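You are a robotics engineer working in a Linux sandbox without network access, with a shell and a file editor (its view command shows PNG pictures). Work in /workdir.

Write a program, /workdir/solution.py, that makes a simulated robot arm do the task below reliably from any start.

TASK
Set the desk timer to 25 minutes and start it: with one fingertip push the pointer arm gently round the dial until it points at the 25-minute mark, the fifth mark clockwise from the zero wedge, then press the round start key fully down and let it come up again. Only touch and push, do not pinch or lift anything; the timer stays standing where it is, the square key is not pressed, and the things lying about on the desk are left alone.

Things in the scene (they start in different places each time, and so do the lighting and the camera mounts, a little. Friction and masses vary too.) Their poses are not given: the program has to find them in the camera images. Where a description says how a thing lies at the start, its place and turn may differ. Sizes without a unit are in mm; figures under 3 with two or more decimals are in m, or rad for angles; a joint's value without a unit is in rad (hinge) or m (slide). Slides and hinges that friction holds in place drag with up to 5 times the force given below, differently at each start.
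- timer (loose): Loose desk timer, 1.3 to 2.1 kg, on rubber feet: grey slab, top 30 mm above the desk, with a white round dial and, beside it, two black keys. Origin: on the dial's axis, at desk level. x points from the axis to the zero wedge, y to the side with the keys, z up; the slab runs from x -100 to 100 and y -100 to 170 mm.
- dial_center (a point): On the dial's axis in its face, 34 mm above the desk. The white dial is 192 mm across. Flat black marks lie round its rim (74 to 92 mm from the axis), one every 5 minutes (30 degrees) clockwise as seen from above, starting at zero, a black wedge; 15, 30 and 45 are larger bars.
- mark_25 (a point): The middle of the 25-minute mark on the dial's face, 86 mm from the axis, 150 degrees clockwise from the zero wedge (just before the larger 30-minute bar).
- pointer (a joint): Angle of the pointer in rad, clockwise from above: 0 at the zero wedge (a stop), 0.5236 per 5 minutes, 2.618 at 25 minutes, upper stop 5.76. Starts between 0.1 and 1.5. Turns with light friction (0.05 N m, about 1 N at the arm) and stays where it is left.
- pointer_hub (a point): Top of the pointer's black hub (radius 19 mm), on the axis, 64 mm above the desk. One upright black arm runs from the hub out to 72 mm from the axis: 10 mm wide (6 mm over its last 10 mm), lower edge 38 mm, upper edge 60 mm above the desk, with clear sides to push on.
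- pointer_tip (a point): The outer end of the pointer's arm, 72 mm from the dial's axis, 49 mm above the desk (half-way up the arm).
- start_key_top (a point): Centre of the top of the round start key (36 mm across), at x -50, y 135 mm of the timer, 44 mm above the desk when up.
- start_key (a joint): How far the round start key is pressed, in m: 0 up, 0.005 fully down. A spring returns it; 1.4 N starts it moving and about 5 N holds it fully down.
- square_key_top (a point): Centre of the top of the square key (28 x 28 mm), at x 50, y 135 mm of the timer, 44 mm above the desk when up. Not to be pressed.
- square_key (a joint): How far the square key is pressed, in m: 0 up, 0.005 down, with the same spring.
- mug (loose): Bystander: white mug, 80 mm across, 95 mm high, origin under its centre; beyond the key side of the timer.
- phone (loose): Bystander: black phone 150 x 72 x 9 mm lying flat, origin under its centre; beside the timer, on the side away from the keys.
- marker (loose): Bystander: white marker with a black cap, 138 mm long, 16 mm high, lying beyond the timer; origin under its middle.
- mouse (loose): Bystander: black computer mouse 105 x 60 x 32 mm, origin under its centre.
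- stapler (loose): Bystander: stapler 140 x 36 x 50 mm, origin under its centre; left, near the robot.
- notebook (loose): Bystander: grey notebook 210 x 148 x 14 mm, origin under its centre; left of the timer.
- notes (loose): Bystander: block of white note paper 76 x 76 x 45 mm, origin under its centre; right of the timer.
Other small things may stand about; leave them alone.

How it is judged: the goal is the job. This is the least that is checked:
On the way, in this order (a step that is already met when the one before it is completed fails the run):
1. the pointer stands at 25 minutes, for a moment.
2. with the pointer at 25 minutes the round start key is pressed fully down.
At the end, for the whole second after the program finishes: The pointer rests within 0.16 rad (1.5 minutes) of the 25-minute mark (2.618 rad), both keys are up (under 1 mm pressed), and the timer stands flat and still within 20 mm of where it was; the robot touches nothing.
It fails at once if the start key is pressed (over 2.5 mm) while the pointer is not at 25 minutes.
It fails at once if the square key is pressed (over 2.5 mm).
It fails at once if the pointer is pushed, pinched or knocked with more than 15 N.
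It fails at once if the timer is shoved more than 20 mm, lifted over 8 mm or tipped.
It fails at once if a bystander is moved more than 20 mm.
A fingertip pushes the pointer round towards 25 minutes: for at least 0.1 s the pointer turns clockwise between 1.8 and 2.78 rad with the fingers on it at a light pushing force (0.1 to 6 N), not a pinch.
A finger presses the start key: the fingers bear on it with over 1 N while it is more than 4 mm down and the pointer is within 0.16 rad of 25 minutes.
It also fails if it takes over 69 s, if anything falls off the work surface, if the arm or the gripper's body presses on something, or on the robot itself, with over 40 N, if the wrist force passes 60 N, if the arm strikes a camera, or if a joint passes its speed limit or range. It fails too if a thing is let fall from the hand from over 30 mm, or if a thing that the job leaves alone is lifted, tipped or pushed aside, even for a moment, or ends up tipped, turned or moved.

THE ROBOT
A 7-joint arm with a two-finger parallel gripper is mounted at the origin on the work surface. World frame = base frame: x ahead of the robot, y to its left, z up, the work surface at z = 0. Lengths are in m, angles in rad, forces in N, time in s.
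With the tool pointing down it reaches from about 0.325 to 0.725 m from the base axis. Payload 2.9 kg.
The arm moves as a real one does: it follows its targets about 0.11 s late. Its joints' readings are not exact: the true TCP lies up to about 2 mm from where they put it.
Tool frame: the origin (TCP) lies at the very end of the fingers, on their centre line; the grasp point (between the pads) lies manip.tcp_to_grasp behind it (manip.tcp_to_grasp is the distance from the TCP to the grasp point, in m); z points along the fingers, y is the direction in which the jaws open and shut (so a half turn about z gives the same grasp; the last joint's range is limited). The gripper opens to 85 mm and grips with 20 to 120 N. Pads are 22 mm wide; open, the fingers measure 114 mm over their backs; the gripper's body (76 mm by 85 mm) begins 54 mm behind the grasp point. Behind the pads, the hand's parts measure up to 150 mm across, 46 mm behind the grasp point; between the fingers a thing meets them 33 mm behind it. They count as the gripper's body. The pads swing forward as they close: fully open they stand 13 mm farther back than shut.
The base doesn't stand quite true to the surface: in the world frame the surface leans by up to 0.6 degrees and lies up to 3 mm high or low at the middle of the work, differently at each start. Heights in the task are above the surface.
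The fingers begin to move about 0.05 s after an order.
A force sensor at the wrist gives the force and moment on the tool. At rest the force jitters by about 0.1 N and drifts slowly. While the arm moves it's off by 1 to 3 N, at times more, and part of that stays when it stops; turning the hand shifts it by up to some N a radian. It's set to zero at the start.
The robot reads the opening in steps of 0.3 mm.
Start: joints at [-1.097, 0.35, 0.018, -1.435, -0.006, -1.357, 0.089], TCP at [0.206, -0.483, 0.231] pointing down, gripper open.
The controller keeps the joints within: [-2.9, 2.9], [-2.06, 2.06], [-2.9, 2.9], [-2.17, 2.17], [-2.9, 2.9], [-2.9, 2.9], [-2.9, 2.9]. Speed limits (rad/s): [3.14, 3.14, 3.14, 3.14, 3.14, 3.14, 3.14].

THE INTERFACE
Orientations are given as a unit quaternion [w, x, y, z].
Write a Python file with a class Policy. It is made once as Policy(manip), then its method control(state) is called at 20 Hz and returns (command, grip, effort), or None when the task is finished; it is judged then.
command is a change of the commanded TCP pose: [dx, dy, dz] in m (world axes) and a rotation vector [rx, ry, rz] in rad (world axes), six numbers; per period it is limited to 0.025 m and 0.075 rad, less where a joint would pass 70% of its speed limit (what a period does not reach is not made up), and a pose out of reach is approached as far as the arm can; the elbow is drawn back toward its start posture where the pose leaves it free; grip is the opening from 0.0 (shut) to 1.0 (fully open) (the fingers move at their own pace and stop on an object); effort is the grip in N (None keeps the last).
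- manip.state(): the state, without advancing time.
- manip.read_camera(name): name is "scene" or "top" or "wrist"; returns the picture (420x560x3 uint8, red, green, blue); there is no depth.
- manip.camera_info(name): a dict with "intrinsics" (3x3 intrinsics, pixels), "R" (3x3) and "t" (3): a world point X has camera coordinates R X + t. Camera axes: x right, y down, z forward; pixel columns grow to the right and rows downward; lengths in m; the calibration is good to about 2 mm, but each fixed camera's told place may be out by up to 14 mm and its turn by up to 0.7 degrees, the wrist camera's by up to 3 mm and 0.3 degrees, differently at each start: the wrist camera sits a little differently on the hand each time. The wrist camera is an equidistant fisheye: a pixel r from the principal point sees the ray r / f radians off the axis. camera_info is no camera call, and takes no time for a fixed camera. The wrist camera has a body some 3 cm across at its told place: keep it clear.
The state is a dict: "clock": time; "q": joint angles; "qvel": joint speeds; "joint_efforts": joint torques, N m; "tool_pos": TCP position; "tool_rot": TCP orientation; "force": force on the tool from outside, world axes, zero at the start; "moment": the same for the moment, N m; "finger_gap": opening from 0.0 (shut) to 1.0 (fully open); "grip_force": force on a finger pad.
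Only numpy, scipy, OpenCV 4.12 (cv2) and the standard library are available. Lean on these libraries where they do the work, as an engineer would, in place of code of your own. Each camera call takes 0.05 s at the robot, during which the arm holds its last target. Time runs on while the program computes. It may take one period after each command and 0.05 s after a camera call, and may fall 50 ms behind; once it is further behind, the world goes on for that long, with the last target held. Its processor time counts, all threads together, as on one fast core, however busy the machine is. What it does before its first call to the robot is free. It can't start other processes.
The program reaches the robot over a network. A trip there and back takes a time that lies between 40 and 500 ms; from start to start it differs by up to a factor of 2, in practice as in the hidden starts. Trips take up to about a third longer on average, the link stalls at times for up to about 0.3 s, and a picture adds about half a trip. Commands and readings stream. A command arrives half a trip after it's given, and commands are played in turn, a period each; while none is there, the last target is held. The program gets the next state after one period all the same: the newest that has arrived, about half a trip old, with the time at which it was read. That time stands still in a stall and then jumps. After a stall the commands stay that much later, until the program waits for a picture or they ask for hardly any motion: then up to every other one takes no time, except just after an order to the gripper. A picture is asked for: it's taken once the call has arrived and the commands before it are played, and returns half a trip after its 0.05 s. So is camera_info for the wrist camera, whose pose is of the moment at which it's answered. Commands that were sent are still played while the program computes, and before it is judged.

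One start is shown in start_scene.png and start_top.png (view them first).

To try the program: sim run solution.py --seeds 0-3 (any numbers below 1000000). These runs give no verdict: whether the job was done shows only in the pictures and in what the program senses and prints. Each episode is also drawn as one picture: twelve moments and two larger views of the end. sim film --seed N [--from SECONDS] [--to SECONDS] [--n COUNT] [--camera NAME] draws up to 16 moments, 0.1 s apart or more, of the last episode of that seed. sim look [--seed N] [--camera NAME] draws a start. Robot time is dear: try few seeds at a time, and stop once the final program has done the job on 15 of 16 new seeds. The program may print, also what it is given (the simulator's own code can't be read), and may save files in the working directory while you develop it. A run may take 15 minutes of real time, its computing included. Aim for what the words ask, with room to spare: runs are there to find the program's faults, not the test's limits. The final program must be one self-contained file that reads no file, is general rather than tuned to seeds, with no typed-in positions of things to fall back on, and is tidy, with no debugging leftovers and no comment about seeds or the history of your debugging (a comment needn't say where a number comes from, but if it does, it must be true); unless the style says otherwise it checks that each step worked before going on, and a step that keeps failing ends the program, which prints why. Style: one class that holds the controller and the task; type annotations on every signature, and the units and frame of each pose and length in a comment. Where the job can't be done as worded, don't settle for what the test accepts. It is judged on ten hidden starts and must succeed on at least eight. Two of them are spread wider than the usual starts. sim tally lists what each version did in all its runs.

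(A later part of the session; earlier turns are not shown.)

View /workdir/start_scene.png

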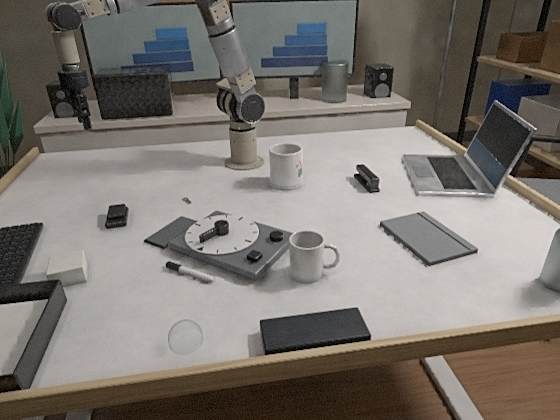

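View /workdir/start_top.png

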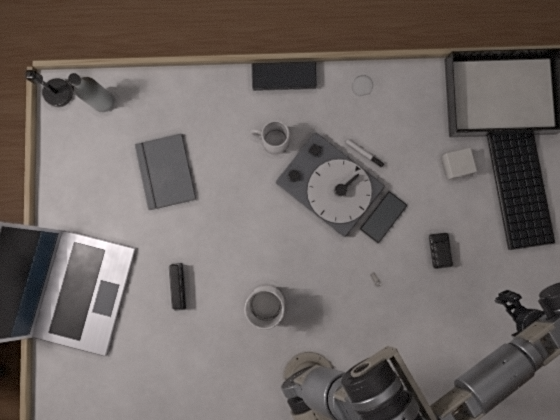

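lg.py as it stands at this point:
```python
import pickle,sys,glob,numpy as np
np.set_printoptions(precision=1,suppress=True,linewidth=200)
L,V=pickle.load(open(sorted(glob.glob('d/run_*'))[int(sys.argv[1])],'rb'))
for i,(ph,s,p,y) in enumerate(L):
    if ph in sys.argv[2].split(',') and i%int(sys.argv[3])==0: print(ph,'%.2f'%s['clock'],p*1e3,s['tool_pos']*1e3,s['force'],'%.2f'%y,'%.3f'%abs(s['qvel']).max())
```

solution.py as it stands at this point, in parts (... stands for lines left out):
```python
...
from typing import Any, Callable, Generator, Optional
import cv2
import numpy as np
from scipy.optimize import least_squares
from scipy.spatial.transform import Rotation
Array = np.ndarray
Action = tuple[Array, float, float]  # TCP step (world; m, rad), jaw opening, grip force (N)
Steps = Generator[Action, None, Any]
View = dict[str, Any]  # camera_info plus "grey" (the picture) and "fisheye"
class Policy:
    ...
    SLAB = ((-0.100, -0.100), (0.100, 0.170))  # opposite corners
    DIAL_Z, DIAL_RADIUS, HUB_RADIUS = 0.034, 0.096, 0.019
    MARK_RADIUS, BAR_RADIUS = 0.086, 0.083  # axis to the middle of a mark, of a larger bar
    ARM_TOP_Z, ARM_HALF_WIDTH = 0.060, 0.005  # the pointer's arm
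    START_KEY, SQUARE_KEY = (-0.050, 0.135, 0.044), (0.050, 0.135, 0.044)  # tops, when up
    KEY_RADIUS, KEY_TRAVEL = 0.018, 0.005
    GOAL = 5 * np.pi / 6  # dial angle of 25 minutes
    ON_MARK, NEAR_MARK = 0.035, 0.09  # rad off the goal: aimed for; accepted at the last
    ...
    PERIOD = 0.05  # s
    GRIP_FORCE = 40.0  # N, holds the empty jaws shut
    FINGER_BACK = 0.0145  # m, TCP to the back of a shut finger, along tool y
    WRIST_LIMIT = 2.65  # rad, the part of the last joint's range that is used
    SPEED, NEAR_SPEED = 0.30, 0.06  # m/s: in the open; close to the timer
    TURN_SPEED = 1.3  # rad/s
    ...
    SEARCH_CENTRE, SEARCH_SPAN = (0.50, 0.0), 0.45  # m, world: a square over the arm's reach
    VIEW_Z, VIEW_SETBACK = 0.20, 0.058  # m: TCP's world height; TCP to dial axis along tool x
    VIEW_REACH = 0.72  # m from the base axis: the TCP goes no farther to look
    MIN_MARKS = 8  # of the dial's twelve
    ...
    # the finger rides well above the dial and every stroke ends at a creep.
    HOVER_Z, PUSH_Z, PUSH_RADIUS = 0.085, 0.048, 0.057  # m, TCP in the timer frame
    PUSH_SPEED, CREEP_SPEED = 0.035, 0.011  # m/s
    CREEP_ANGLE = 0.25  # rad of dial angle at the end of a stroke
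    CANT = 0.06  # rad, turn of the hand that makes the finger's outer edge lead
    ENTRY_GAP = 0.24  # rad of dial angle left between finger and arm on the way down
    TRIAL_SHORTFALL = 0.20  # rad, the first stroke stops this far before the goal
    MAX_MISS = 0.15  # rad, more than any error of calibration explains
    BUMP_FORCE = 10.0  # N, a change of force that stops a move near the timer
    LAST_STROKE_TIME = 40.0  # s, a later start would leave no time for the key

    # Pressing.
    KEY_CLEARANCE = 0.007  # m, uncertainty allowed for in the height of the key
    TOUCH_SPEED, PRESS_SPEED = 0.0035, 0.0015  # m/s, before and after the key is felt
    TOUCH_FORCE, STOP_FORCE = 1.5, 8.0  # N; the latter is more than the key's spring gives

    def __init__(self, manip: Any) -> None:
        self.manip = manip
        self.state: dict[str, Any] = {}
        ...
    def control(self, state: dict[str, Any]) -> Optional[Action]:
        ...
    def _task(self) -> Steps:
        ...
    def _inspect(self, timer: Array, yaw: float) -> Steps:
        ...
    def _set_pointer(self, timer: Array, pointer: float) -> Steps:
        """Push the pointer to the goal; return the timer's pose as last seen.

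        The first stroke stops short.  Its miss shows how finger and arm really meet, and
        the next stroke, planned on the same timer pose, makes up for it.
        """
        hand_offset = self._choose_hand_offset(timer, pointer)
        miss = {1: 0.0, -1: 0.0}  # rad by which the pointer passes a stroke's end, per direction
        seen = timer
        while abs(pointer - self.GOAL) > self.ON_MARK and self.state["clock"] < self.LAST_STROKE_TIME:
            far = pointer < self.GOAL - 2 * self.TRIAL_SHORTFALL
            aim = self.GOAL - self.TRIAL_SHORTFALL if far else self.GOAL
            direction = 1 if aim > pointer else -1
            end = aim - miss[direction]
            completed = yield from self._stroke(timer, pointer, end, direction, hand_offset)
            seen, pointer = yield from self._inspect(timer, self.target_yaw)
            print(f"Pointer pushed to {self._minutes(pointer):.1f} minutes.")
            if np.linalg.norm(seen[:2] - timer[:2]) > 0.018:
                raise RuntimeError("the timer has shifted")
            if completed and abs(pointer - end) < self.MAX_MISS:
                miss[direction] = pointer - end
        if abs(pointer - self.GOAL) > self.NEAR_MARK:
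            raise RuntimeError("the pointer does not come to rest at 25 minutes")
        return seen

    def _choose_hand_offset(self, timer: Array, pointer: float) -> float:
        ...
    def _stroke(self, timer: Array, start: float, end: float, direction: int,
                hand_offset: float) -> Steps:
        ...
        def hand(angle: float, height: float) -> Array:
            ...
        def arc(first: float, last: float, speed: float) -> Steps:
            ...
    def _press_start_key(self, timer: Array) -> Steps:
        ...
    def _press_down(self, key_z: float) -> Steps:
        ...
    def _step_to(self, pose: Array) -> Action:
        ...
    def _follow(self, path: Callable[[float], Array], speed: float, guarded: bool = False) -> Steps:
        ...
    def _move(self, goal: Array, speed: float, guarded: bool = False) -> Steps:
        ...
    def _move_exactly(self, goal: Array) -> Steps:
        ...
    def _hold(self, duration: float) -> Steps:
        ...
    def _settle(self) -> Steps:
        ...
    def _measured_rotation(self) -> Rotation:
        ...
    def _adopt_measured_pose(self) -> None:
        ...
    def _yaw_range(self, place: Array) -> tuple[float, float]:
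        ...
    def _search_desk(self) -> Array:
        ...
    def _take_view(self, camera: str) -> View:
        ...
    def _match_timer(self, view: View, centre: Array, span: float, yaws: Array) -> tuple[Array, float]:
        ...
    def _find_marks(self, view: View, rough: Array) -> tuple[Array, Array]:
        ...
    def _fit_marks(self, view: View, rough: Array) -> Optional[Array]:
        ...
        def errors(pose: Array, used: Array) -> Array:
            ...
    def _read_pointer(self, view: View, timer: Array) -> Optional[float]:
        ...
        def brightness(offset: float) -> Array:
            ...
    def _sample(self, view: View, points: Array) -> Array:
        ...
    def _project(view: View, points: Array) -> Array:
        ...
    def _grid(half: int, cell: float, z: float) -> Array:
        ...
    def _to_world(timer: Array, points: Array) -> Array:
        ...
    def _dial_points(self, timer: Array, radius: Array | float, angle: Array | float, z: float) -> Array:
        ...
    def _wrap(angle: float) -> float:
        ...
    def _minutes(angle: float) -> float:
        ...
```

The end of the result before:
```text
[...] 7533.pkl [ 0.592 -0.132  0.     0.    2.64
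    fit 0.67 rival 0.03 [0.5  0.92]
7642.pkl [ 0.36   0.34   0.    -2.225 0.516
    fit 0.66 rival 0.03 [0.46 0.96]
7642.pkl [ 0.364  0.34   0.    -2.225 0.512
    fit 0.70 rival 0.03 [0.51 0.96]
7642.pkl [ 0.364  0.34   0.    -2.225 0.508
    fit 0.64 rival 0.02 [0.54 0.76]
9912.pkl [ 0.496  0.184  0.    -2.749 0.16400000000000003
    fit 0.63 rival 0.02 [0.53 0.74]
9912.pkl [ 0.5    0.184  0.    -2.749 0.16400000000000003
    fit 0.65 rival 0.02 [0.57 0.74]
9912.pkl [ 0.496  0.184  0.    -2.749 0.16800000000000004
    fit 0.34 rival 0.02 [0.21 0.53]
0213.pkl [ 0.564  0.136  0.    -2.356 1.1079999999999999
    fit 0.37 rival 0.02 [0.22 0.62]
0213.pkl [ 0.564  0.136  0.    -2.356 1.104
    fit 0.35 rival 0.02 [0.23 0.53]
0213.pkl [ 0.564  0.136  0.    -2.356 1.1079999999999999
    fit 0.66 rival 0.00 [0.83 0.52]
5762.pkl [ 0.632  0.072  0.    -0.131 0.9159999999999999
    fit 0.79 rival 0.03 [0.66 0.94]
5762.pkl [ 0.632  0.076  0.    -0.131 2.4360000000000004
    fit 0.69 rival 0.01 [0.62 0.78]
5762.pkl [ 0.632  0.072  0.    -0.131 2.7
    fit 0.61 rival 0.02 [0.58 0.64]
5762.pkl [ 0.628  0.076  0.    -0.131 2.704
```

```bash
cd /workdir; sed -i '1a np.set_printoptions(suppress=True)' dev_tail.py; cat solution.py dev_tail.py > dev.py; sim run dev.py --seeds 7-9; sim run dev.py --seeds 3
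```

```text
seed 7: ran (39.12 s, 0.79 s of it while the program computed)
  peaks (forces smoothed over 0.04 s; joint_speed as a share of its limit): {'wrist_N': 9.95, 'joint_speed': 0.44}
  printed:
    top [ 0.36   0.332  0.    -2.225]
    t=5.0 [ 0.3608  0.3411  0.0051 -2.2218] ptr 0.516 yaw 0.74 views 1
    stroke [0.516 2.418 1.    6.283]
       done True z 46.3..48.0 Fxy 3.1 Fz -1.1 2.3
    t=17.0 [ 0.3611  0.3355  0.0054 -2.2282] ptr 2.356 yaw 1.70 views 1
    Pointer pushed to 22.5 minutes.
    stroke [2.356 2.68  1.    6.283]
       done True z 45.9..48.1 Fxy 2.1 Fz -1.1 1.0
    t=25.1 [ 0.3576  0.3407  0.0055 -2.2173] ptr 2.620 yaw 1.44 views 1
    Pointer pushed to 25.0 minutes.
    press True Fpk 9.4 depth 5.9 dur 6.4
    t=37.5 [ 0.3593  0.335   0.0054 -2.222 ] ptr 2.616 yaw 2.50 views 1
    Done: timer started at 25.0 minutes.
    d/run_1799214928528.pkl q7max 2.66 rmax 0.582
seed 8: ran (40.31 s, 0.81 s of it while the program computed)
  peaks (forces smoothed over 0.04 s; joint_speed as a share of its limit): {'wrist_N': 9.54, 'joint_speed': 0.46}
  printed:
    top [ 0.5    0.176  0.    -2.749]
    t=4.7 [ 0.4983  0.1859  0.0019 -2.7899] ptr 0.164 yaw 0.34 views 1
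    stroke [0.164 2.418 1.    6.283]
       done True z 45.7..48.4 Fxy 5.4 Fz -1.9 5.6
    t=18.1 [ 0.4956  0.1857  0.002  -2.7872] ptr 2.384 yaw 1.14 views 1
    Pointer pushed to 22.8 minutes.
    stroke [2.384 2.652 1.    6.283]
       done True z 45.9..48.2 Fxy 4.4 Fz -1.2 3.2
    t=25.9 [ 0.4961  0.1858  0.0019 -2.7879] ptr 2.608 yaw 0.90 views 1
    Pointer pushed to 24.9 minutes.
    press True Fpk 9.6 depth 6.3 dur 6.9
    t=38.7 [ 0.4948  0.1826  0.0018 -2.7892] ptr 2.600 yaw 1.92 views 1
    Done: timer started at 24.8 minutes.
    d/run_1799214931554.pkl q7max 2.67 rmax 0.598
seed 9: ran (36.03 s, 0.8 s of it while the program computed)
  peaks (forces smoothed over 0.04 s; joint_speed as a share of its limit): {'wrist_N': 9.8, 'joint_speed': 0.47}
  printed:
    top [ 0.58   0.144  0.    -2.356]
    t=4.6 [ 0.5658  0.1379  0.0015 -2.2529] ptr 1.108 yaw 0.25 views 1
    stroke [1.108 2.418 1.    3.142]
       done True z 45.5..48.3 Fxy 1.8 Fz -0.8 2.4
    t=13.5 [ 0.5656  0.1337  0.0016 -2.253 ] ptr 2.444 yaw -1.47 views 1
    Pointer pushed to 23.3 minutes.
    stroke [2.444 2.592 1.    3.142]
       done True z 45.7..48.0 Fxy 2.4 Fz -0.5 1.9
    t=20.6 [ 0.5651  0.1335  0.0018 -2.2527] ptr 2.600 yaw -1.64 views 1
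    Pointer pushed to 24.8 minutes.
    press True Fpk 9.6 depth 7.6 dur 7.4
    t=34.4 [ 0.5664  0.1355  0.0013 -2.2534] ptr 2.600 yaw -0.68 views 1
    Done: timer started at 24.8 minutes.
    d/run_1799214924648.pkl q7max 2.17 rmax 0.709
seed 7 drawn, picture: /workdir/pics/film_10_7.png
seed 8 drawn, picture: /workdir/pics/film_10_8.png
seed 9 drawn, picture: /workdir/pics/film_10_9.png
3 run
seed 3: ran (41.68 s, 0.63 s of it while the program computed)
  peaks (forces smoothed over 0.04 s; joint_speed as a share of its limit): {'wrist_N': 11.38, 'joint_speed': 0.47}
  printed:
    top [0.624 0.04  0.    2.225]
    t=4.4 [0.6251 0.0541 0.002  2.183 ] ptr 0.232 yaw 0.05 views 1
    stroke [0.232 2.418 1.    0.   ]
       done True z 44.7..49.8 Fxy 4.1 Fz -2.1 1.8
    t=18.2 [0.6258 0.0526 0.0022 2.1804] ptr 2.296 yaw -0.18 views 1
    Pointer pushed to 21.9 minutes.
    stroke [2.296 2.74  1.    0.   ]
       done True z 45.5..48.1 Fxy 3.0 Fz -2.0 1.2
    t=26.4 [0.6263 0.051  0.0018 2.1797] ptr 2.644 yaw -0.50 views 1
    Pointer pushed to 25.2 minutes.
    press True Fpk 10.2 depth 7.9 dur 7.3
    t=40.0 [0.6233 0.0523 0.0022 2.1799] ptr 2.640 yaw 0.61 views 1
    Done: timer started at 25.2 minutes.
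    d/run_1799214990460.pkl q7max 1.82 rmax 0.686
seed 3 drawn, picture: /workdir/pics/film_11_3.png
1 run
```

```bash
cd /workdir; python - <<'E'
s=open('solution.py').read()
def rep(a,b):
    global s
    assert s.count(a)==1,a
    s=s.replace(a,b)
rep("MAX_MISS = 0.15","MAX_MISS = 0.20")
rep("LAST_STROKE_TIME = 40.0","LAST_STROKE_TIME = 38.0")
rep("KEY_CLEARANCE = 0.007","KEY_CLEARANCE = 0.008")
rep("            end = aim - miss[direction]\n","            start, end = pointer - miss[direction], aim - miss[direction]\n")
rep("self._stroke(timer, pointer, end,","self._stroke(timer, start, end,")
open('solution.py','w').write(s)
E
cat solution.py dev_tail.py > exp.py; cat >> exp.py <<'E'
_C=Policy
class Policy(_C):
    first=True
    def _stroke(s,t,a,e,d,h):
        if s.first: e+=.45; s.first=False
        return (yield from super()._stroke(t,a,e,d,h))
E
sim run exp.py --seeds 5; sim film --seed 7 --from 8 --to 35 --n 12 --camera scene; sim film --seed 3 --from 8 --to 37 --n 12 --camera wrist
```

```text
seed 5: ran (46.46 s, 0.98 s of it while the program computed)
  peaks (forces smoothed over 0.04 s; joint_speed as a share of its limit): {'wrist_N': 8.91, 'joint_speed': 0.41}
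  printed:
    top [ 0.488  0.2    0.    -0.654]
    t=4.8 [ 0.4898  0.2058  0.0009 -0.6623] ptr 0.180 yaw 0.38 views 1
    stroke [0.18  2.868 1.    3.142]
       done True z 43.6..49.9 Fxy 6.2 Fz -4.7 2.4
    t=18.0 [ 0.4915  0.2028  0.0006 -0.663 ] ptr 2.976 yaw -0.33 views 1
    Pointer pushed to 28.4 minutes.
    stroke [ 2.976  2.618 -1.     3.142]
       done True z 44.0..49.5 Fxy 5.9 Fz -3.5 1.4
    t=25.7 [ 0.4919  0.2023  0.0009 -0.6648] ptr 2.692 yaw -0.20 views 1
    Pointer pushed to 25.7 minutes.
    stroke [ 2.618  2.544 -1.     3.142]
       done True z 44.8..49.3 Fxy 5.4 Fz -3.4 0.3
    t=32.8 [ 0.4921  0.2021  0.001  -0.6644] ptr 2.632 yaw -0.12 views 1
    Pointer pushed to 25.1 minutes.
    press True Fpk 9.3 depth 3.1 dur 5.8
    t=44.8 [ 0.4871  0.2074  0.0005 -0.6608] ptr 2.632 yaw 0.91 views 1
    Done: timer started at 25.1 minutes.
    d/run_1799215085453.pkl q7max 1.97 rmax 0.637
seed 5 drawn, picture: /workdir/pics/film_12_5.png
1 run
picture: /workdir/pics/part_0_7.png
picture: /workdir/pics/part_1_3.png
```

View /workdir/pics/part_0_7.png

View /workdir/pics/part_1_3.png

```bash
cd /workdir; python lg.py -1 press 4; cat solution.py
```

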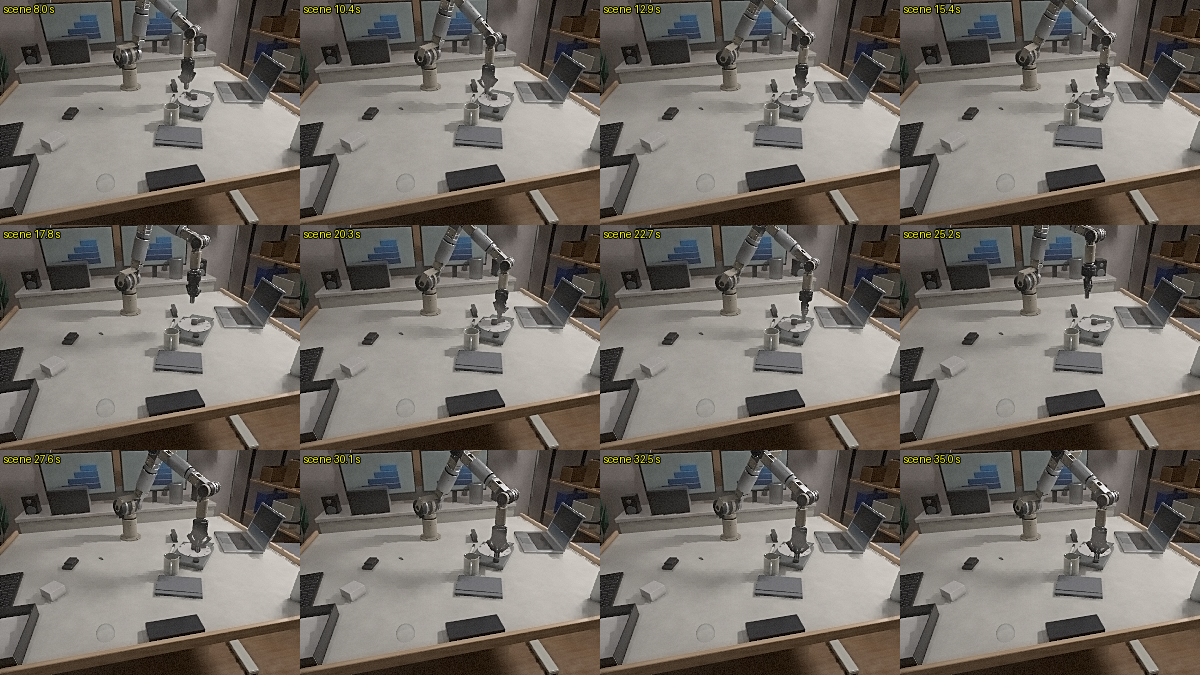

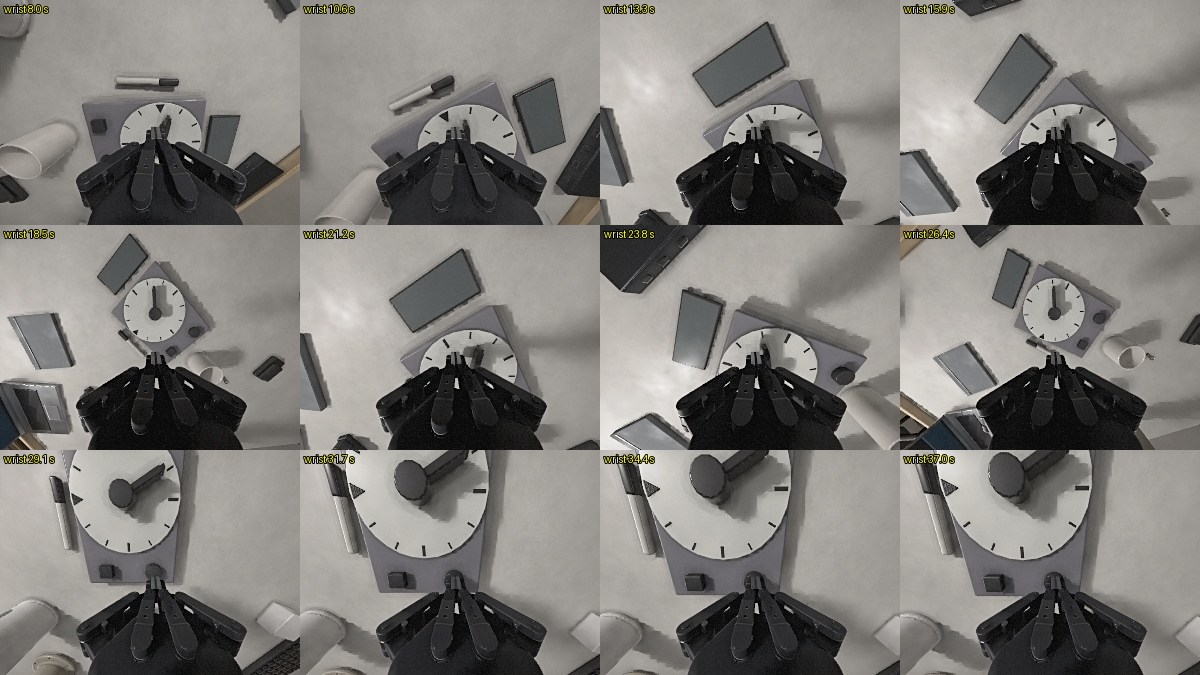

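```text
press 35.93 [536.  339.2  53. ] [536.1 339.3  53.2] [-0.  -1.3 -0.2] 0.91 0.021
press 36.13 [536.  339.2  52.8] [535.6 338.9  52.7] [ 0.2 -1.  -0.2] 0.91 0.028
press 36.33 [536.  339.2  52.1] [535.1 338.6  52.2] [ 0.1 -1.1  0.4] 0.91 0.027
press 36.54 [536.  339.2  51.4] [534.7 338.4  51.1] [ 0.2 -1.4  0.3] 0.91 0.026
press 36.74 [536.  339.2  50.7] [535.2 338.7  50.8] [-0.2 -1.3  0.1] 0.91 0.022
press 36.94 [536.  339.2  50. ] [535.7 339.   50.6] [ 0.  -1.6 -0.1] 0.91 0.022
press 37.14 [536.  339.2  49.3] [535.9 339.1  50. ] [ 0.  -1.2 -0.1] 0.91 0.020
press 37.19 [536.  339.2  48.6] [535.9 339.2  49.9] [-0.2 -1.3 -0.1] 0.91 0.019
press 37.54 [536.  339.2  47.9] [536.  339.2  49.3] [-0.3 -1.5  0.1] 0.91 0.009
press 37.74 [536.  339.2  47.2] [536.  339.2  48.7] [-0.1 -1.6  0. ] 0.91 0.017
press 37.93 [536.  339.2  46.5] [536.  339.2  48. ] [-0.  -1.3 -0.1] 0.91 0.016
press 38.14 [536.  339.2  45.8] [536.  339.2  47.3] [-0.1 -1.3 -0.1] 0.91 0.015
press 38.33 [536.  339.2  45.1] [536.  339.2  46.9] [-0.3 -1.3  1.3] 0.91 0.014
press 38.53 [536.  339.2  44.7] [536.  339.2  46.2] [-0.4 -1.3  1.7] 0.91 0.012
press 38.74 [536.  339.2  44.4] [536.  339.2  45.4] [-0.5 -1.4  2. ] 0.91 0.012
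press 38.94 [536.  339.2  44.1] [536.  339.2  44.9] [-0.6 -1.4  2.6] 0.91 0.010
press 39.14 [536.  339.2  43.8] [536.  339.2  44.5] [-0.3 -1.   3. ] 0.91 0.010
press 39.33 [536.  339.2  43.5] [536.  339.2  44.3] [-0.5 -1.   3.3] 0.91 0.009
press 39.54 [536.  339.2  43.2] [536.  339.2  44. ] [-0.7 -1.1  3.6] 0.91 0.008
press 39.74 [536.  339.2  42.9] [536.  339.2  43.6] [-0.6 -1.1  3.4] 0.91 0.008
press 39.93 [536.  339.2  42.6] [536.  339.2  43.3] [-0.3 -1.1  4.1] 0.91 0.008
press 40.14 [536.  339.2  42.3] [536.  339.2  42.9] [-0.4 -0.9  4. ] 0.91 0.007
press 40.33 [536.  339.2  42. ] [536.  339.2  42.8] [-0.8 -1.   4.3] 0.91 0.006
press 40.53 [536.  339.2  41.7] [536.  339.2  42.3] [-0.8 -1.2  4.9] 0.91 0.010
press 40.74 [536.  339.2  41.4] [536.  339.2  42. ] [-0.8 -1.   5.5] 0.91 0.005
press 40.94 [536.  339.2  41.1] [536.  339.2  41.9] [-0.9 -0.9  7.4] 0.91 0.005
press 41.14 [536.  339.2  41. ] [536.  339.2  41.9] [-1.3 -0.9  8.8] 0.91 0.005
press 41.33 [536.  339.2  41. ] [536.  339.3  41.9] [-1.5 -1.   8.8] 0.91 0.009
press 41.52 [536.  339.2  41. ] [536.  339.3  41.9] [-2.1 -1.8  9.1] 0.91 0.003
"""Set the desk timer to 25 minutes with a fingertip, then press its start key.

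The top camera finds the timer and the wrist camera measures it closely.  With the jaws
shut, the back of one finger pushes the pointer round in strokes, each checked by a new
picture.  The start key is then pressed until the wrist sensor feels its stop.

Units are m, rad, N and s.  Frames:
  world  the robot's base: x ahead, y left, z up.
  timer  origin on the dial's axis at desk level, x to the zero wedge, y to the keys, z up.
A "pose" is [x, y, z, yaw] in the world frame (m, rad; yaw anticlockwise from above).  For
the hand it is the TCP and the heading of the tool's x axis, with the fingers pointing down.
A "dial angle" is in rad, clockwise from the zero wedge.
"""
from typing import Any, Callable, Generator, Optional

import cv2
import numpy as np
from scipy.optimize import least_squares
from scipy.spatial.transform import Rotation

Array = np.ndarray
Action = tuple[Array, float, float]  # TCP step (world; m, rad), jaw opening, grip force (N)
Steps = Generator[Action, None, Any]
View = dict[str, Any]  # camera_info plus "grey" (the picture) and "fisheye"


class Policy:
    """Controller and task; the task is a generator that yields one action per period."""

    # The timer (m, timer frame).
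    SLAB = ((-0.100, -0.100), (0.100, 0.170))  # opposite corners
    DIAL_Z, DIAL_RADIUS, HUB_RADIUS = 0.034, 0.096, 0.019
    MARK_RADIUS, BAR_RADIUS = 0.086, 0.083  # axis to the middle of a mark, of a larger bar
    ARM_TOP_Z, ARM_HALF_WIDTH = 0.060, 0.005  # the pointer's arm
    START_KEY, SQUARE_KEY = (-0.050, 0.135, 0.044), (0.050, 0.135, 0.044)  # tops, when up
    KEY_RADIUS, KEY_TRAVEL = 0.018, 0.005
    GOAL = 5 * np.pi / 6  # dial angle of 25 minutes
    ON_MARK, NEAR_MARK = 0.035, 0.09  # rad off the goal: aimed for; accepted at the last

    # The robot.
    PERIOD = 0.05  # s
    GRIP_FORCE = 40.0  # N, holds the empty jaws shut
    FINGER_BACK = 0.0145  # m, TCP to the back of a shut finger, along tool y
    WRIST_LIMIT = 2.65  # rad, the part of the last joint's range that is used
    SPEED, NEAR_SPEED = 0.30, 0.06  # m/s: in the open; close to the timer
    TURN_SPEED = 1.3  # rad/s

    # Looking.
    SEARCH_CENTRE, SEARCH_SPAN = (0.50, 0.0), 0.45  # m, world: a square over the arm's reach
    VIEW_Z, VIEW_SETBACK = 0.20, 0.058  # m: TCP's world height; TCP to dial axis along tool x
    VIEW_REACH = 0.72  # m from the base axis: the TCP goes no farther to look
    MIN_MARKS = 8  # of the dial's twelve

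    # Pushing.  Joint friction lets the TCP sag by some mm unless the arm moves slowly, so
    # the finger rides well above the dial and every stroke ends at a creep.
    HOVER_Z, PUSH_Z, PUSH_RADIUS = 0.085, 0.048, 0.057  # m, TCP in the timer frame
    PUSH_SPEED, CREEP_SPEED = 0.035, 0.011  # m/s
    CREEP_ANGLE = 0.25  # rad of dial angle at the end of a stroke
    CANT = 0.06  # rad, turn of the hand that makes the finger's outer edge lead
    ENTRY_GAP = 0.24  # rad of dial angle left between finger and arm on the way down
    TRIAL_SHORTFALL = 0.20  # rad, the first stroke stops this far before the goal
    MAX_MISS = 0.20  # rad, more than any error of calibration explains
    BUMP_FORCE = 10.0  # N, a change of force that stops a move near the timer
    LAST_STROKE_TIME = 38.0  # s, a later start would leave no time for the key

    # Pressing.
    KEY_CLEARANCE = 0.008  # m, uncertainty allowed for in the height of the key
    TOUCH_SPEED, PRESS_SPEED = 0.0035, 0.0015  # m/s, before and after the key is felt
    TOUCH_FORCE, STOP_FORCE = 1.5, 8.0  # N; the latter is more than the key's spring gives

    def __init__(self, manip: Any) -> None:
        self.manip = manip
        self.state: dict[str, Any] = {}
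        self.target_pos = np.zeros(3)  # commanded TCP position (m, world)
        self.target_rot = Rotation.identity()  # commanded TCP orientation (world)
        self.target_yaw = 0.0  # its heading (rad, world), not wrapped
        self.steps = self._task()

    def control(self, state: dict[str, Any]) -> Optional[Action]:
        self.state = state
        return next(self.steps, None)

    # ---------------------------------------------------------------- task

    def _task(self) -> Steps:
        self._adopt_measured_pose()
        try:
            timer = self._search_desk()
            timer, pointer = yield from self._inspect(timer, float(np.arctan2(timer[1], timer[0])))
            timer = yield from self._set_pointer(timer, pointer)
            yield from self._press_start_key(timer)
            _, pointer = yield from self._inspect(timer, self.target_yaw)
            if abs(pointer - self.GOAL) > self.NEAR_MARK:
                raise RuntimeError(f"the pointer has moved to {self._minutes(pointer):.1f} minutes")
            print(f"Done: timer started at {self._minutes(pointer):.1f} minutes.")
        except RuntimeError as failure:
            print(f"Stopped: {failure}.")
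            yield from self._move(np.r_[self.target_pos[:2], self.VIEW_Z, self.target_yaw], self.SPEED)

    def _inspect(self, timer: Array, yaw: float) -> Steps:
        """Look down on the dial with the hand at `yaw`; return timer pose and dial angle."""
        for _ in range(3):
            position = timer[:2] - self.VIEW_SETBACK * np.array([np.cos(yaw), np.sin(yaw)])
            position *= min(1.0, self.VIEW_REACH / np.linalg.norm(position))
            yield from self._move(np.r_[position, self.VIEW_Z, yaw], self.SPEED)
            yield from self._settle()
            view = self._take_view("wrist")
            rough, _ = self._match_timer(view, timer[:2], 0.05, timer[3:])
            fitted = self._fit_marks(view, rough)
            pointer = None if fitted is None else self._read_pointer(view, fitted)
            if pointer is not None:
                return fitted, pointer
            yaw -= np.copysign(0.5, yaw)  # another side, other shadows and glare
        raise RuntimeError("the wrist camera cannot read the dial")

    def _set_pointer(self, timer: Array, pointer: float) -> Steps:
        """Push the pointer to the goal; return the timer's pose as last seen.

        The first stroke stops short.  Its miss shows how finger and arm really meet, and
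        the next stroke, planned on the same timer pose, makes up for it.
        """
        hand_offset = self._choose_hand_offset(timer, pointer)
        miss = {1: 0.0, -1: 0.0}  # rad by which the pointer passes a stroke's end, per direction
        seen = timer
        while abs(pointer - self.GOAL) > self.ON_MARK and self.state["clock"] < self.LAST_STROKE_TIME:
            far = pointer < self.GOAL - 2 * self.TRIAL_SHORTFALL
            aim = self.GOAL - self.TRIAL_SHORTFALL if far else self.GOAL
            direction = 1 if aim > pointer else -1
            start, end = pointer - miss[direction], aim - miss[direction]
            completed = yield from self._stroke(timer, start, end, direction, hand_offset)
            seen, pointer = yield from self._inspect(timer, self.target_yaw)
            print(f"Pointer pushed to {self._minutes(pointer):.1f} minutes.")
            if np.linalg.norm(seen[:2] - timer[:2]) > 0.018:
                raise RuntimeError("the timer has shifted")
            if completed and abs(pointer - end) < self.MAX_MISS:
                miss[direction] = pointer - end
        if abs(pointer - self.GOAL) > self.NEAR_MARK:
            raise RuntimeError("the pointer does not come to rest at 25 minutes")
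        return seen

    def _choose_hand_offset(self, timer: Array, pointer: float) -> float:
        """Hand yaw minus pointer heading (rad, a multiple of pi) that suits the last joint."""
        low, high = self._yaw_range(timer)
        offsets = np.pi * np.arange(-3, 4)
        offsets = offsets[timer[3] - self.GOAL - self.CANT + offsets > low]
        halfway = timer[3] - (pointer + self.GOAL) / 2 + offsets
        return float(offsets[np.argmin(np.abs(halfway - (low + high) / 2))])

    def _stroke(self, timer: Array, start: float, end: float, direction: int,
                hand_offset: float) -> Steps:
        """Come down beside the arm, push it from dial angle `start` to `end`, and lift off.

        `direction` is 1 for clockwise, else -1.  Returns False if a bump cut the stroke short.
        """
        lag = np.arcsin((self.FINGER_BACK + self.ARM_HALF_WIDTH) / self.PUSH_RADIUS)
        low, high = self._yaw_range(timer)

        def hand(angle: float, height: float) -> Array:
            """Hand pose that touches the arm at dial angle `angle`, at `height` (m, timer)."""
            point = self._dial_points(timer, self.PUSH_RADIUS, angle - direction * lag, height)
            yaw = timer[3] - angle - direction * self.CANT + hand_offset
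            return np.r_[point, np.clip(yaw, low, high)]

        def arc(first: float, last: float, speed: float) -> Steps:
            """Carry the finger round between two dial angles at `speed` (m/s)."""
            return self._follow(lambda s: hand(first + s * (last - first), self.PUSH_Z), speed, guarded=True)

        entry = start - direction * self.ENTRY_GAP
        creep = end - direction * min(self.CREEP_ANGLE, abs(end - entry))
        yield from self._move_exactly(hand(entry, self.HOVER_Z))
        completed = ((yield from self._move(hand(entry, self.PUSH_Z), self.NEAR_SPEED, guarded=True))
                     and (yield from arc(entry, creep, self.PUSH_SPEED))
                     and (yield from arc(creep, end, self.CREEP_SPEED)))
        if completed:
            yield from self._hold(0.3)
            yield from arc(end, end - direction * self.ENTRY_GAP / 2, self.PUSH_SPEED)
        lifted = np.r_[self.target_pos[:2], timer[2] + self.HOVER_Z, self.target_yaw]
        yield from self._move(lifted, 2 * self.NEAR_SPEED)
        return completed

    def _press_start_key(self, timer: Array) -> Steps:
        """Press the round key onto its stop and let it come up again."""
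        key = self._to_world(timer, np.array(self.START_KEY))
        # The hand's wide side lies along the timer's edge, clear of what stands beyond it.
        low, high = self._yaw_range(key)
        yaws = timer[3] + np.pi / 2 + np.pi * np.arange(-3, 3)
        yaws = yaws[(yaws > low) & (yaws < high)]
        yaw = yaws[np.argmin(np.abs(yaws - self.target_yaw))]
        hover = np.r_[key[:2], timer[2] + self.HOVER_Z, yaw]
        ready = np.r_[key[:2], key[2] + self.KEY_CLEARANCE, yaw]
        yield from self._move_exactly(hover)
        for _ in range(2):
            yield from self._move(ready, self.NEAR_SPEED)
            yield from self._settle()
            pressed = yield from self._press_down(key[2])
            yield from self._move(ready, self.NEAR_SPEED / 3)
            if pressed:
                yield from self._move(hover, 2 * self.NEAR_SPEED)
                return
        raise RuntimeError("the start key's stop was not felt")

    def _press_down(self, key_z: float) -> Steps:
        """Creep down onto a key whose top is at `key_z` (m, world); True if it bottomed."""
        zero = (yield from self._hold(0.3))[2]
        bottom = key_z - self.KEY_TRAVEL
        for speed, force in ((self.TOUCH_SPEED, self.TOUCH_FORCE), (self.PRESS_SPEED, self.STOP_FORCE)):
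            while self.state["force"][2] - zero < force:
                if self.target_pos[2] < bottom - self.KEY_CLEARANCE:
                    return False
                yield self._step_to(np.r_[self.target_pos - [0, 0, speed * self.PERIOD], self.target_yaw])
        held = (yield from self._hold(0.6))[2] - zero
        return held > 0.85 * self.STOP_FORCE and abs(self.state["tool_pos"][2] - bottom) < self.KEY_CLEARANCE

    # -------------------------------------------------------------- motion

    def _step_to(self, pose: Array) -> Action:
        """The action that takes the commanded TCP to the hand pose `pose`, jaws shut."""
        rotation = Rotation.from_euler("xz", [np.pi, pose[3]])
        step = np.r_[pose[:3] - self.target_pos, (rotation * self.target_rot.inv()).as_rotvec()]
        self.target_pos, self.target_rot, self.target_yaw = pose[:3].copy(), rotation, float(pose[3])
        return step, 0.0, self.GRIP_FORCE

    def _follow(self, path: Callable[[float], Array], speed: float, guarded: bool = False) -> Steps:
        """Run along the hand poses path(0..1) at up to `speed` (m/s); False if it bumped."""
        legs = np.diff([path(s) for s in np.linspace(0, 1, 21)], axis=0)
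        cruise = 20 * max(np.linalg.norm(legs[:, :3], axis=1).max() / speed,
                          np.abs(legs[:, 3]).max() / self.TURN_SPEED) / self.PERIOD
        ramp = np.hanning(9)  # eases the start and the stop
        rates = np.convolve(np.ones(int(cruise) + 1), ramp[1:-1])
        zero = np.array(self.state["force"])
        for s in np.cumsum(rates) / rates.sum():
            if guarded and np.linalg.norm(self.state["force"] - zero) > self.BUMP_FORCE:
                print("Unexpected force: backing off.")
                return False
            yield self._step_to(path(s))
        return True

    def _move(self, goal: Array, speed: float, guarded: bool = False) -> Steps:
        """Go straight to the hand pose `goal` at up to `speed` (m/s); False if it bumped."""
        start = np.r_[self.target_pos, self.target_yaw]
        return (yield from self._follow(lambda s: start + s * (goal - start), speed, guarded))

    def _move_exactly(self, goal: Array) -> Steps:
        """Go to the hand pose `goal` and check that the arm has arrived."""
        for _ in range(3):
            yield from self._move(goal, self.SPEED)
            yield from self._settle()
            if np.linalg.norm(self.target_pos - goal[:3]) < 0.002 and abs(self.target_yaw - goal[3]) < 0.03:
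                return
        raise RuntimeError(f"the arm does not reach {np.round(goal[:3], 3)}")

    def _hold(self, duration: float) -> Steps:
        """Stand still for `duration` (s); return the mean force (N, world)."""
        forces = []
        for _ in range(round(duration / self.PERIOD)):
            yield np.zeros(6), 0.0, self.GRIP_FORCE
            forces.append(self.state["force"])
        return np.mean(forces, axis=0)

    def _settle(self) -> Steps:
        """Wait until the arm stands at its target, or has evidently stopped elsewhere."""
        self.manip.camera_info("wrist")  # answered only after the commands sent before it
        for _ in range(24):
            yield from self._hold(self.PERIOD)
            if (np.linalg.norm(self.state["tool_pos"] - self.target_pos) < 0.001
                    and (self._measured_rotation() * self.target_rot.inv()).magnitude() < 0.005):
                return
        self._adopt_measured_pose()

    def _measured_rotation(self) -> Rotation:
        return Rotation.from_quat(np.roll(self.state["tool_rot"], -1))

    def _adopt_measured_pose(self) -> None:
        """Take the resting arm's pose as the commanded one, dropping any motion it missed."""
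        self.target_pos = np.array(self.state["tool_pos"])
        self.target_rot = self._measured_rotation()
        x_axis = self.target_rot.apply([1.0, 0.0, 0.0])
        self.target_yaw += self._wrap(np.arctan2(x_axis[1], x_axis[0]) - self.target_yaw)

    def _yaw_range(self, place: Array) -> tuple[float, float]:
        """Hand yaws (rad, world) that the last joint allows over `place` (m, world)."""
        x, y, _ = self.state["tool_pos"]
        middle = self.target_yaw + self.state["q"][6] + np.arctan2(place[1], place[0]) - np.arctan2(y, x)
        return middle - self.WRIST_LIMIT, middle + self.WRIST_LIMIT

    # -------------------------------------------------------------- vision

    def _search_desk(self) -> Array:
        """The timer's rough pose, from the top camera."""
        yaws = np.linspace(-np.pi, np.pi, 48, endpoint=False)
        for _ in range(3):
            timer, score = self._match_timer(self._take_view("top"), np.array(self.SEARCH_CENTRE),
                                             self.SEARCH_SPAN, yaws)
            if score > 0.6:
                return timer
        raise RuntimeError("no timer is seen on the desk")

    def _take_view(self, camera: str) -> View:
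        grey = cv2.cvtColor(self.manip.read_camera(camera), cv2.COLOR_RGB2GRAY).astype(np.float32)
        return {**self.manip.camera_info(camera), "grey": grey, "fisheye": camera == "wrist"}

    def _match_timer(self, view: View, centre: Array, span: float, yaws: Array) -> tuple[Array, float]:
        """Best pose of a drawing of the timer, and its correlation with the picture.

        It is sought at the given yaws, within `span` (m) of `centre` (m, world x and y).
        """
        cell, half = 0.004, 50  # m per cell; cells from the drawing's middle to its edge
        reach = round(span / cell)
        desk = self._grid(half + reach, cell, self.DIAL_Z)
        desk[..., :2] += centre
        plan = self._sample(view, desk)
        best_pose, best_score = np.r_[centre, 0.0, yaws[0]], 0.0
        for yaw in yaws:
            points = self._to_world(np.array([0, 0, 0, -yaw]), self._grid(half, cell, 0.0))[..., :2]
            slab = np.all((points > self.SLAB[0]) & (points < self.SLAB[1]), axis=-1)
            drawing = np.where(np.linalg.norm(points, axis=-1) < self.DIAL_RADIUS, 1.0, 0.5)
            for spot, radius in (((0, 0), self.HUB_RADIUS), (self.START_KEY[:2], self.KEY_RADIUS),
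                                 (self.SQUARE_KEY[:2], self.KEY_RADIUS)):
                drawing[np.linalg.norm(points - spot, axis=-1) < radius] = 0.25
            scores = cv2.matchTemplate(plan, drawing.astype(np.float32), cv2.TM_CCOEFF_NORMED,
                                       mask=slab.astype(np.float32))
            scores[~(np.abs(scores) <= 1)] = 0  # blank patches have no correlation
            _, score, _, (column, row) = cv2.minMaxLoc(scores)
            if score > best_score:
                best_pose, best_score = np.r_[desk[row + half, column + half, :2], 0.0, yaw], score
        return best_pose, best_score

    def _find_marks(self, view: View, rough: Array) -> tuple[Array, Array]:
        """Middles (m, world) and areas (m^2) of the dark spots round the dial's rim."""
        cell, half = 0.0005, 220  # m per cell; cells from the axis to the edge
        plan = self._sample(view, self._to_world(rough, self._grid(half, cell, self.DIAL_Z)))
        paper = cv2.morphologyEx(plan, cv2.MORPH_CLOSE, np.ones((41, 41), np.uint8))
        _, _, stats, centroids = cv2.connectedComponentsWithStats((plan < 0.62 * paper).astype(np.uint8))
        areas, spots = stats[:, cv2.CC_STAT_AREA] * cell ** 2, (centroids - half) * cell
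        lengths = stats[:, [cv2.CC_STAT_WIDTH, cv2.CC_STAT_HEIGHT]].max(axis=1) * cell
        kept = (areas > 20e-6) & (lengths < 0.024)
        kept &= np.abs(np.linalg.norm(spots, axis=1) - self.MARK_RADIUS) < 0.012
        return self._to_world(rough, np.c_[spots, np.full(len(spots), self.DIAL_Z)][kept]), areas[kept]

    def _fit_marks(self, view: View, rough: Array) -> Optional[Array]:
        """Refine the timer's pose on the dial's marks; None if they do not bear it out."""
        spots, areas = self._find_marks(view, rough)
        if len(spots) < self.MIN_MARKS:
            return None
        # The marks' spacing gives the yaw up to a twelfth of a turn.  The large marks, at
        # the quarters, settle that up to a quarter turn, and the rough yaw does the rest.
        bearings = np.arctan2(spots[:, 1] - rough[1], spots[:, 0] - rough[0]) - rough[3]
        twelfths = np.angle(np.exp(12j * bearings).sum()) / 12 + np.array([-1, 0, 1]) * np.pi / 6
        turn = twelfths[np.argmax(np.cos(4 * (bearings - twelfths[:, None])) @ (areas - np.median(areas)))]
        marks = np.round((turn - bearings) * 6 / np.pi) % 12
        radii = np.where(np.isin(marks, (3, 6, 9)), self.BAR_RADIUS, self.MARK_RADIUS)
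        pixels = self._project(view, spots)

        def errors(pose: Array, used: Array) -> Array:
            expected = self._dial_points(pose, radii, marks * np.pi / 6, self.DIAL_Z)
            return (self._project(view, expected) - pixels)[used].ravel()

        pose, every = rough + [0, 0, 0, turn], np.ones(len(spots), bool)
        good = every
        for _ in range(2):
            pose = least_squares(errors, pose, args=(good,), loss="soft_l1", f_scale=0.3, x_scale="jac").x
            good = np.linalg.norm(errors(pose, every).reshape(-1, 2), axis=1) < 1.5  # pixels
            if good.sum() < self.MIN_MARKS:
                return None
        wedge_is_zero = 0 not in marks[good] or marks[good][np.argmax(areas[good])] == 0
        return pose if wedge_is_zero and abs(pose[2]) < 0.015 else None

    def _read_pointer(self, view: View, timer: Array) -> Optional[float]:
        """The dial angle at which the arm's outline best fits the picture, or None.

        The arm's shadow can be nearly as dark as the arm, so both of its edges are matched.
        """
        angles = np.arange(0, 2 * np.pi, 0.004) - 0.3
        radii = np.linspace(0.028, 0.060, 24)[:, None]  # m, the arm's full-width part
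        middle = self._dial_points(timer, radii, angles, self.ARM_TOP_Z)
        across = self._dial_points(timer * [0, 0, 0, 1], 1.0, angles + np.pi / 2, 0.0)  # unit vectors

        def brightness(offset: float) -> Array:
            """Mean log grey value, per angle, on the line `offset` (m) beside the arm's middle."""
            return np.log1p(self._sample(view, middle + offset * across)).mean(axis=0)

        contrasts = [np.mean([brightness(side * (self.ARM_HALF_WIDTH + gap))
                              - brightness(side * (self.ARM_HALF_WIDTH - gap))
                              for gap in (0.001, 0.002)], axis=0) for side in (-1, 1)]
        fit = np.sqrt(np.prod(np.maximum(contrasts, 0), axis=0))
        best = np.argmax(fit)
        rival = fit[np.abs(angles - angles[best]) > 0.15].max()
        return float(angles[best]) if fit[best] > max(0.1, 1.5 * rival) else None

    def _sample(self, view: View, points: Array) -> Array:
        """Grey values at a 2-D array of points (m, world)."""
        return cv2.remap(view["grey"], self._project(view, points).astype(np.float32), None,
                         cv2.INTER_LINEAR, borderMode=cv2.BORDER_REPLICATE)

    @staticmethod
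    def _project(view: View, points: Array) -> Array:
        """Pixel (column, row) of points (m, world)."""
        rays = points @ view["R"].T + view["t"]
        flat = rays[..., :2] / rays[..., 2:]
        if view["fisheye"]:
            slope = np.maximum(np.linalg.norm(flat, axis=-1, keepdims=True), 1e-9)
            flat = flat * np.arctan(slope) / slope
        return flat @ view["intrinsics"][:2, :2].T + view["intrinsics"][:2, 2]

    # ------------------------------------------------------------ geometry

    @staticmethod
    def _grid(half: int, cell: float, z: float) -> Array:
        """Level square of points (m) `cell` apart round (0, 0, z); x by column, y by row."""
        x, y = np.meshgrid(*2 * [np.arange(-half, half + 1) * cell])
        return np.stack([x, y, np.full_like(x, z)], axis=-1)

    @staticmethod
    def _to_world(timer: Array, points: Array) -> Array:
        """Points (m) from the timer frame into the world frame."""
        return points @ Rotation.from_euler("z", timer[3]).as_matrix().T + timer[:3]

    def _dial_points(self, timer: Array, radius: Array | float, angle: Array | float, z: float) -> Array:
        """World points (m) at `radius` (m) from the axis, a dial angle and `z` (m, timer)."""
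        points = np.broadcast_arrays(radius * np.cos(angle), -radius * np.sin(angle), z)
        return self._to_world(timer, np.stack(points, axis=-1))

    @staticmethod
    def _wrap(angle: float) -> float:
        return float((angle + np.pi) % (2 * np.pi) - np.pi)

    @staticmethod
    def _minutes(angle: float) -> float:
        return angle * 30 / np.pi
```

```bash
cd /workdir; python - <<'E'
s=open('solution.py').read()
def rep(a,b):
    global s
    assert s.count(a)==1,a
    s=s.replace(a,b)
rep("ENTRY_GAP = 0.24","ENTRY_GAP = 0.30")
rep("0.085, 0.048, 0.057","0.085, 0.047, 0.057")
rep('''            return self._follow(lambda s: hand(first + s * (last - first), self.PUSH_Z), speed, guarded=True)
''','''            def path(share: float) -> Array:
                return hand(first + share * (last - first), self.PUSH_Z)
            return self._follow(path, speed, guarded=True)
''')
rep('''        return (yield from self._follow(lambda s: start + s * (goal - start), speed, guarded))
''','''
        def path(share: float) -> Array:
            return start + share * (goal - start)
        return (yield from self._follow(path, speed, guarded))
''')
rep('''        return held > 0.85 * self.STOP_FORCE and abs(self.state["tool_pos"][2] - bottom) < self.KEY_CLEARANCE
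''','''        depth = key_z - self.state["tool_pos"][2]  # m below the key's top as seen
        print(f"Key pressed with {held:.1f} N, {1000 * depth:.1f} mm below where its top was seen.")
        return held > 0.85 * self.STOP_FORCE and abs(depth - self.KEY_TRAVEL) < self.KEY_CLEARANCE
''')
rep('''        zero = (yield from self._hold(0.3))[2]
        bottom = key_z - self.KEY_TRAVEL
''','''        zero = (yield from self._hold(0.3))[2]  # N, the sensor's upward reading in free air
        lowest = key_z - self.KEY_TRAVEL - self.KEY_CLEARANCE  # m, world
''')
rep("< bottom - self.KEY_CLEARANCE:","< lowest:")
rep("key = self._to_world(timer, np.array(self.START_KEY))","key = self._to_world(timer, np.array(self.START_KEY))  # m, world")
rep("timer[2] + self.HOVER_Z, yaw]\n","timer[2] + self.HOVER_Z, yaw]  # hand poses (m, rad; world)\n")
rep("np.array([np.cos(yaw), np.sin(yaw)])\n","np.array([np.cos(yaw), np.sin(yaw)])  # m, world\n")
rep("        lag = np.arcsin","        # Dial angle by which the TCP trails the arm when the finger's back touches its side.\n        lag = np.arcsin")
rep('''    def _measured_rotation(self) -> Rotation:
''','''    def _measured_rotation(self) -> Rotation:
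        """The TCP's orientation (world) as last read."""
''')
rep("for gap in (0.001, 0.002)], axis=0) for side in (-1, 1)]","for gap in (0.001, 0.002)], axis=0) for side in (-1, 1)]  # gaps in m")
rep('''> 0.018:
''','''> self.MAX_SHIFT:
''')
rep("    BUMP_FORCE =","    MAX_SHIFT = 0.018  # m by which two sightings of the standing timer may differ\n    BUMP_FORCE =")
rep('''            if np.linalg.norm(self.target_pos - goal[:3]) < 0.002 and abs(self.target_yaw - goal[3]) < 0.03:
''','''            error = np.r_[self.target_pos, self.target_yaw] - goal  # m, rad; world
            if np.linalg.norm(error[:3]) < 0.002 and abs(error[3]) < 0.03:
''')
open('solution.py','w').write(s)
import pickle,glob,numpy as np
for f in sorted(glob.glob('d/run_*'))[-5:]:
    L,V=pickle.load(open(f,'rb')); out=[]
    z=np.array([l[2][2] for l in L]); F=np.array([l[1]['force'] for l in L]); st=np.array([l[0]=='stroke' for l in L])
    low=st&(z<z[st].min()+1e-4); ends=np.where(low[:-1]&~low[1:])[0]
    for e in ends: out.append(np.linalg.norm(F[e-28:e-14]-F[e+5:e+9].mean(0),axis=1).mean().round(1))
    print(f,out)
E
sim run solution.py --seeds 100-103
```

```text
d/run_1799214924648.pkl [np.float64(1.5), np.float64(1.2)]
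d/run_1799214928528.pkl [np.float64(1.8), np.float64(1.4)]
d/run_1799214931554.pkl [np.float64(3.6), np.float64(4.0)]
d/run_1799214990460.pkl [np.float64(2.4), np.float64(2.4)]
d/run_1799215085453.pkl [np.float64(5.6), np.float64(5.8), np.float64(1.8)]
seed 100: ran (37.19 s, 0.96 s of it while the program computed)
  peaks (forces smoothed over 0.04 s; joint_speed as a share of its limit): {'wrist_N': 9.2, 'joint_speed': 0.46}
  printed:
    Pointer pushed to 23.0 minutes.
    Pointer pushed to 24.8 minutes.
    Key pressed with 8.5 N, 7.1 mm below where its top was seen.
    Done: timer started at 24.8 minutes.
seed 101: ran (39.77 s, 0.76 s of it while the program computed)
  peaks (forces smoothed over 0.04 s; joint_speed as a share of its limit): {'wrist_N': 10.1, 'joint_speed': 0.39}
  printed:
    Pointer pushed to 23.4 minutes.
    Pointer pushed to 25.1 minutes.
    Key pressed with 9.3 N, 7.6 mm below where its top was seen.
    Done: timer started at 25.2 minutes.
seed 102: ran (36.13 s, 0.92 s of it while the program computed)
  peaks (forces smoothed over 0.04 s; joint_speed as a share of its limit): {'wrist_N': 11.61, 'joint_speed': 0.4}
  printed:
    Pointer pushed to 23.0 minutes.
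    Pointer pushed to 25.1 minutes.
    Key pressed with 10.2 N, 2.6 mm below where its top was seen.
    Done: timer started at 25.2 minutes.
seed 103: ran (37.82 s, 0.62 s of it while the program computed)
  peaks (forces smoothed over 0.04 s; joint_speed as a share of its limit): {'wrist_N': 10.36, 'joint_speed': 0.46}
  printed:
    Pointer pushed to 22.9 minutes.
    Pointer pushed to 25.1 minutes.
    Key pressed with 9.3 N, 5.9 mm below where its top was seen.
    Done: timer started at 25.1 minutes.
seed 100 drawn, picture: /workdir/pics/film_16_100.png
seed 101 drawn, picture: /workdir/pics/film_16_101.png
seed 102 drawn, picture: /workdir/pics/film_16_102.png
seed 103 drawn, picture: /workdir/pics/film_16_103.png
4 run
```

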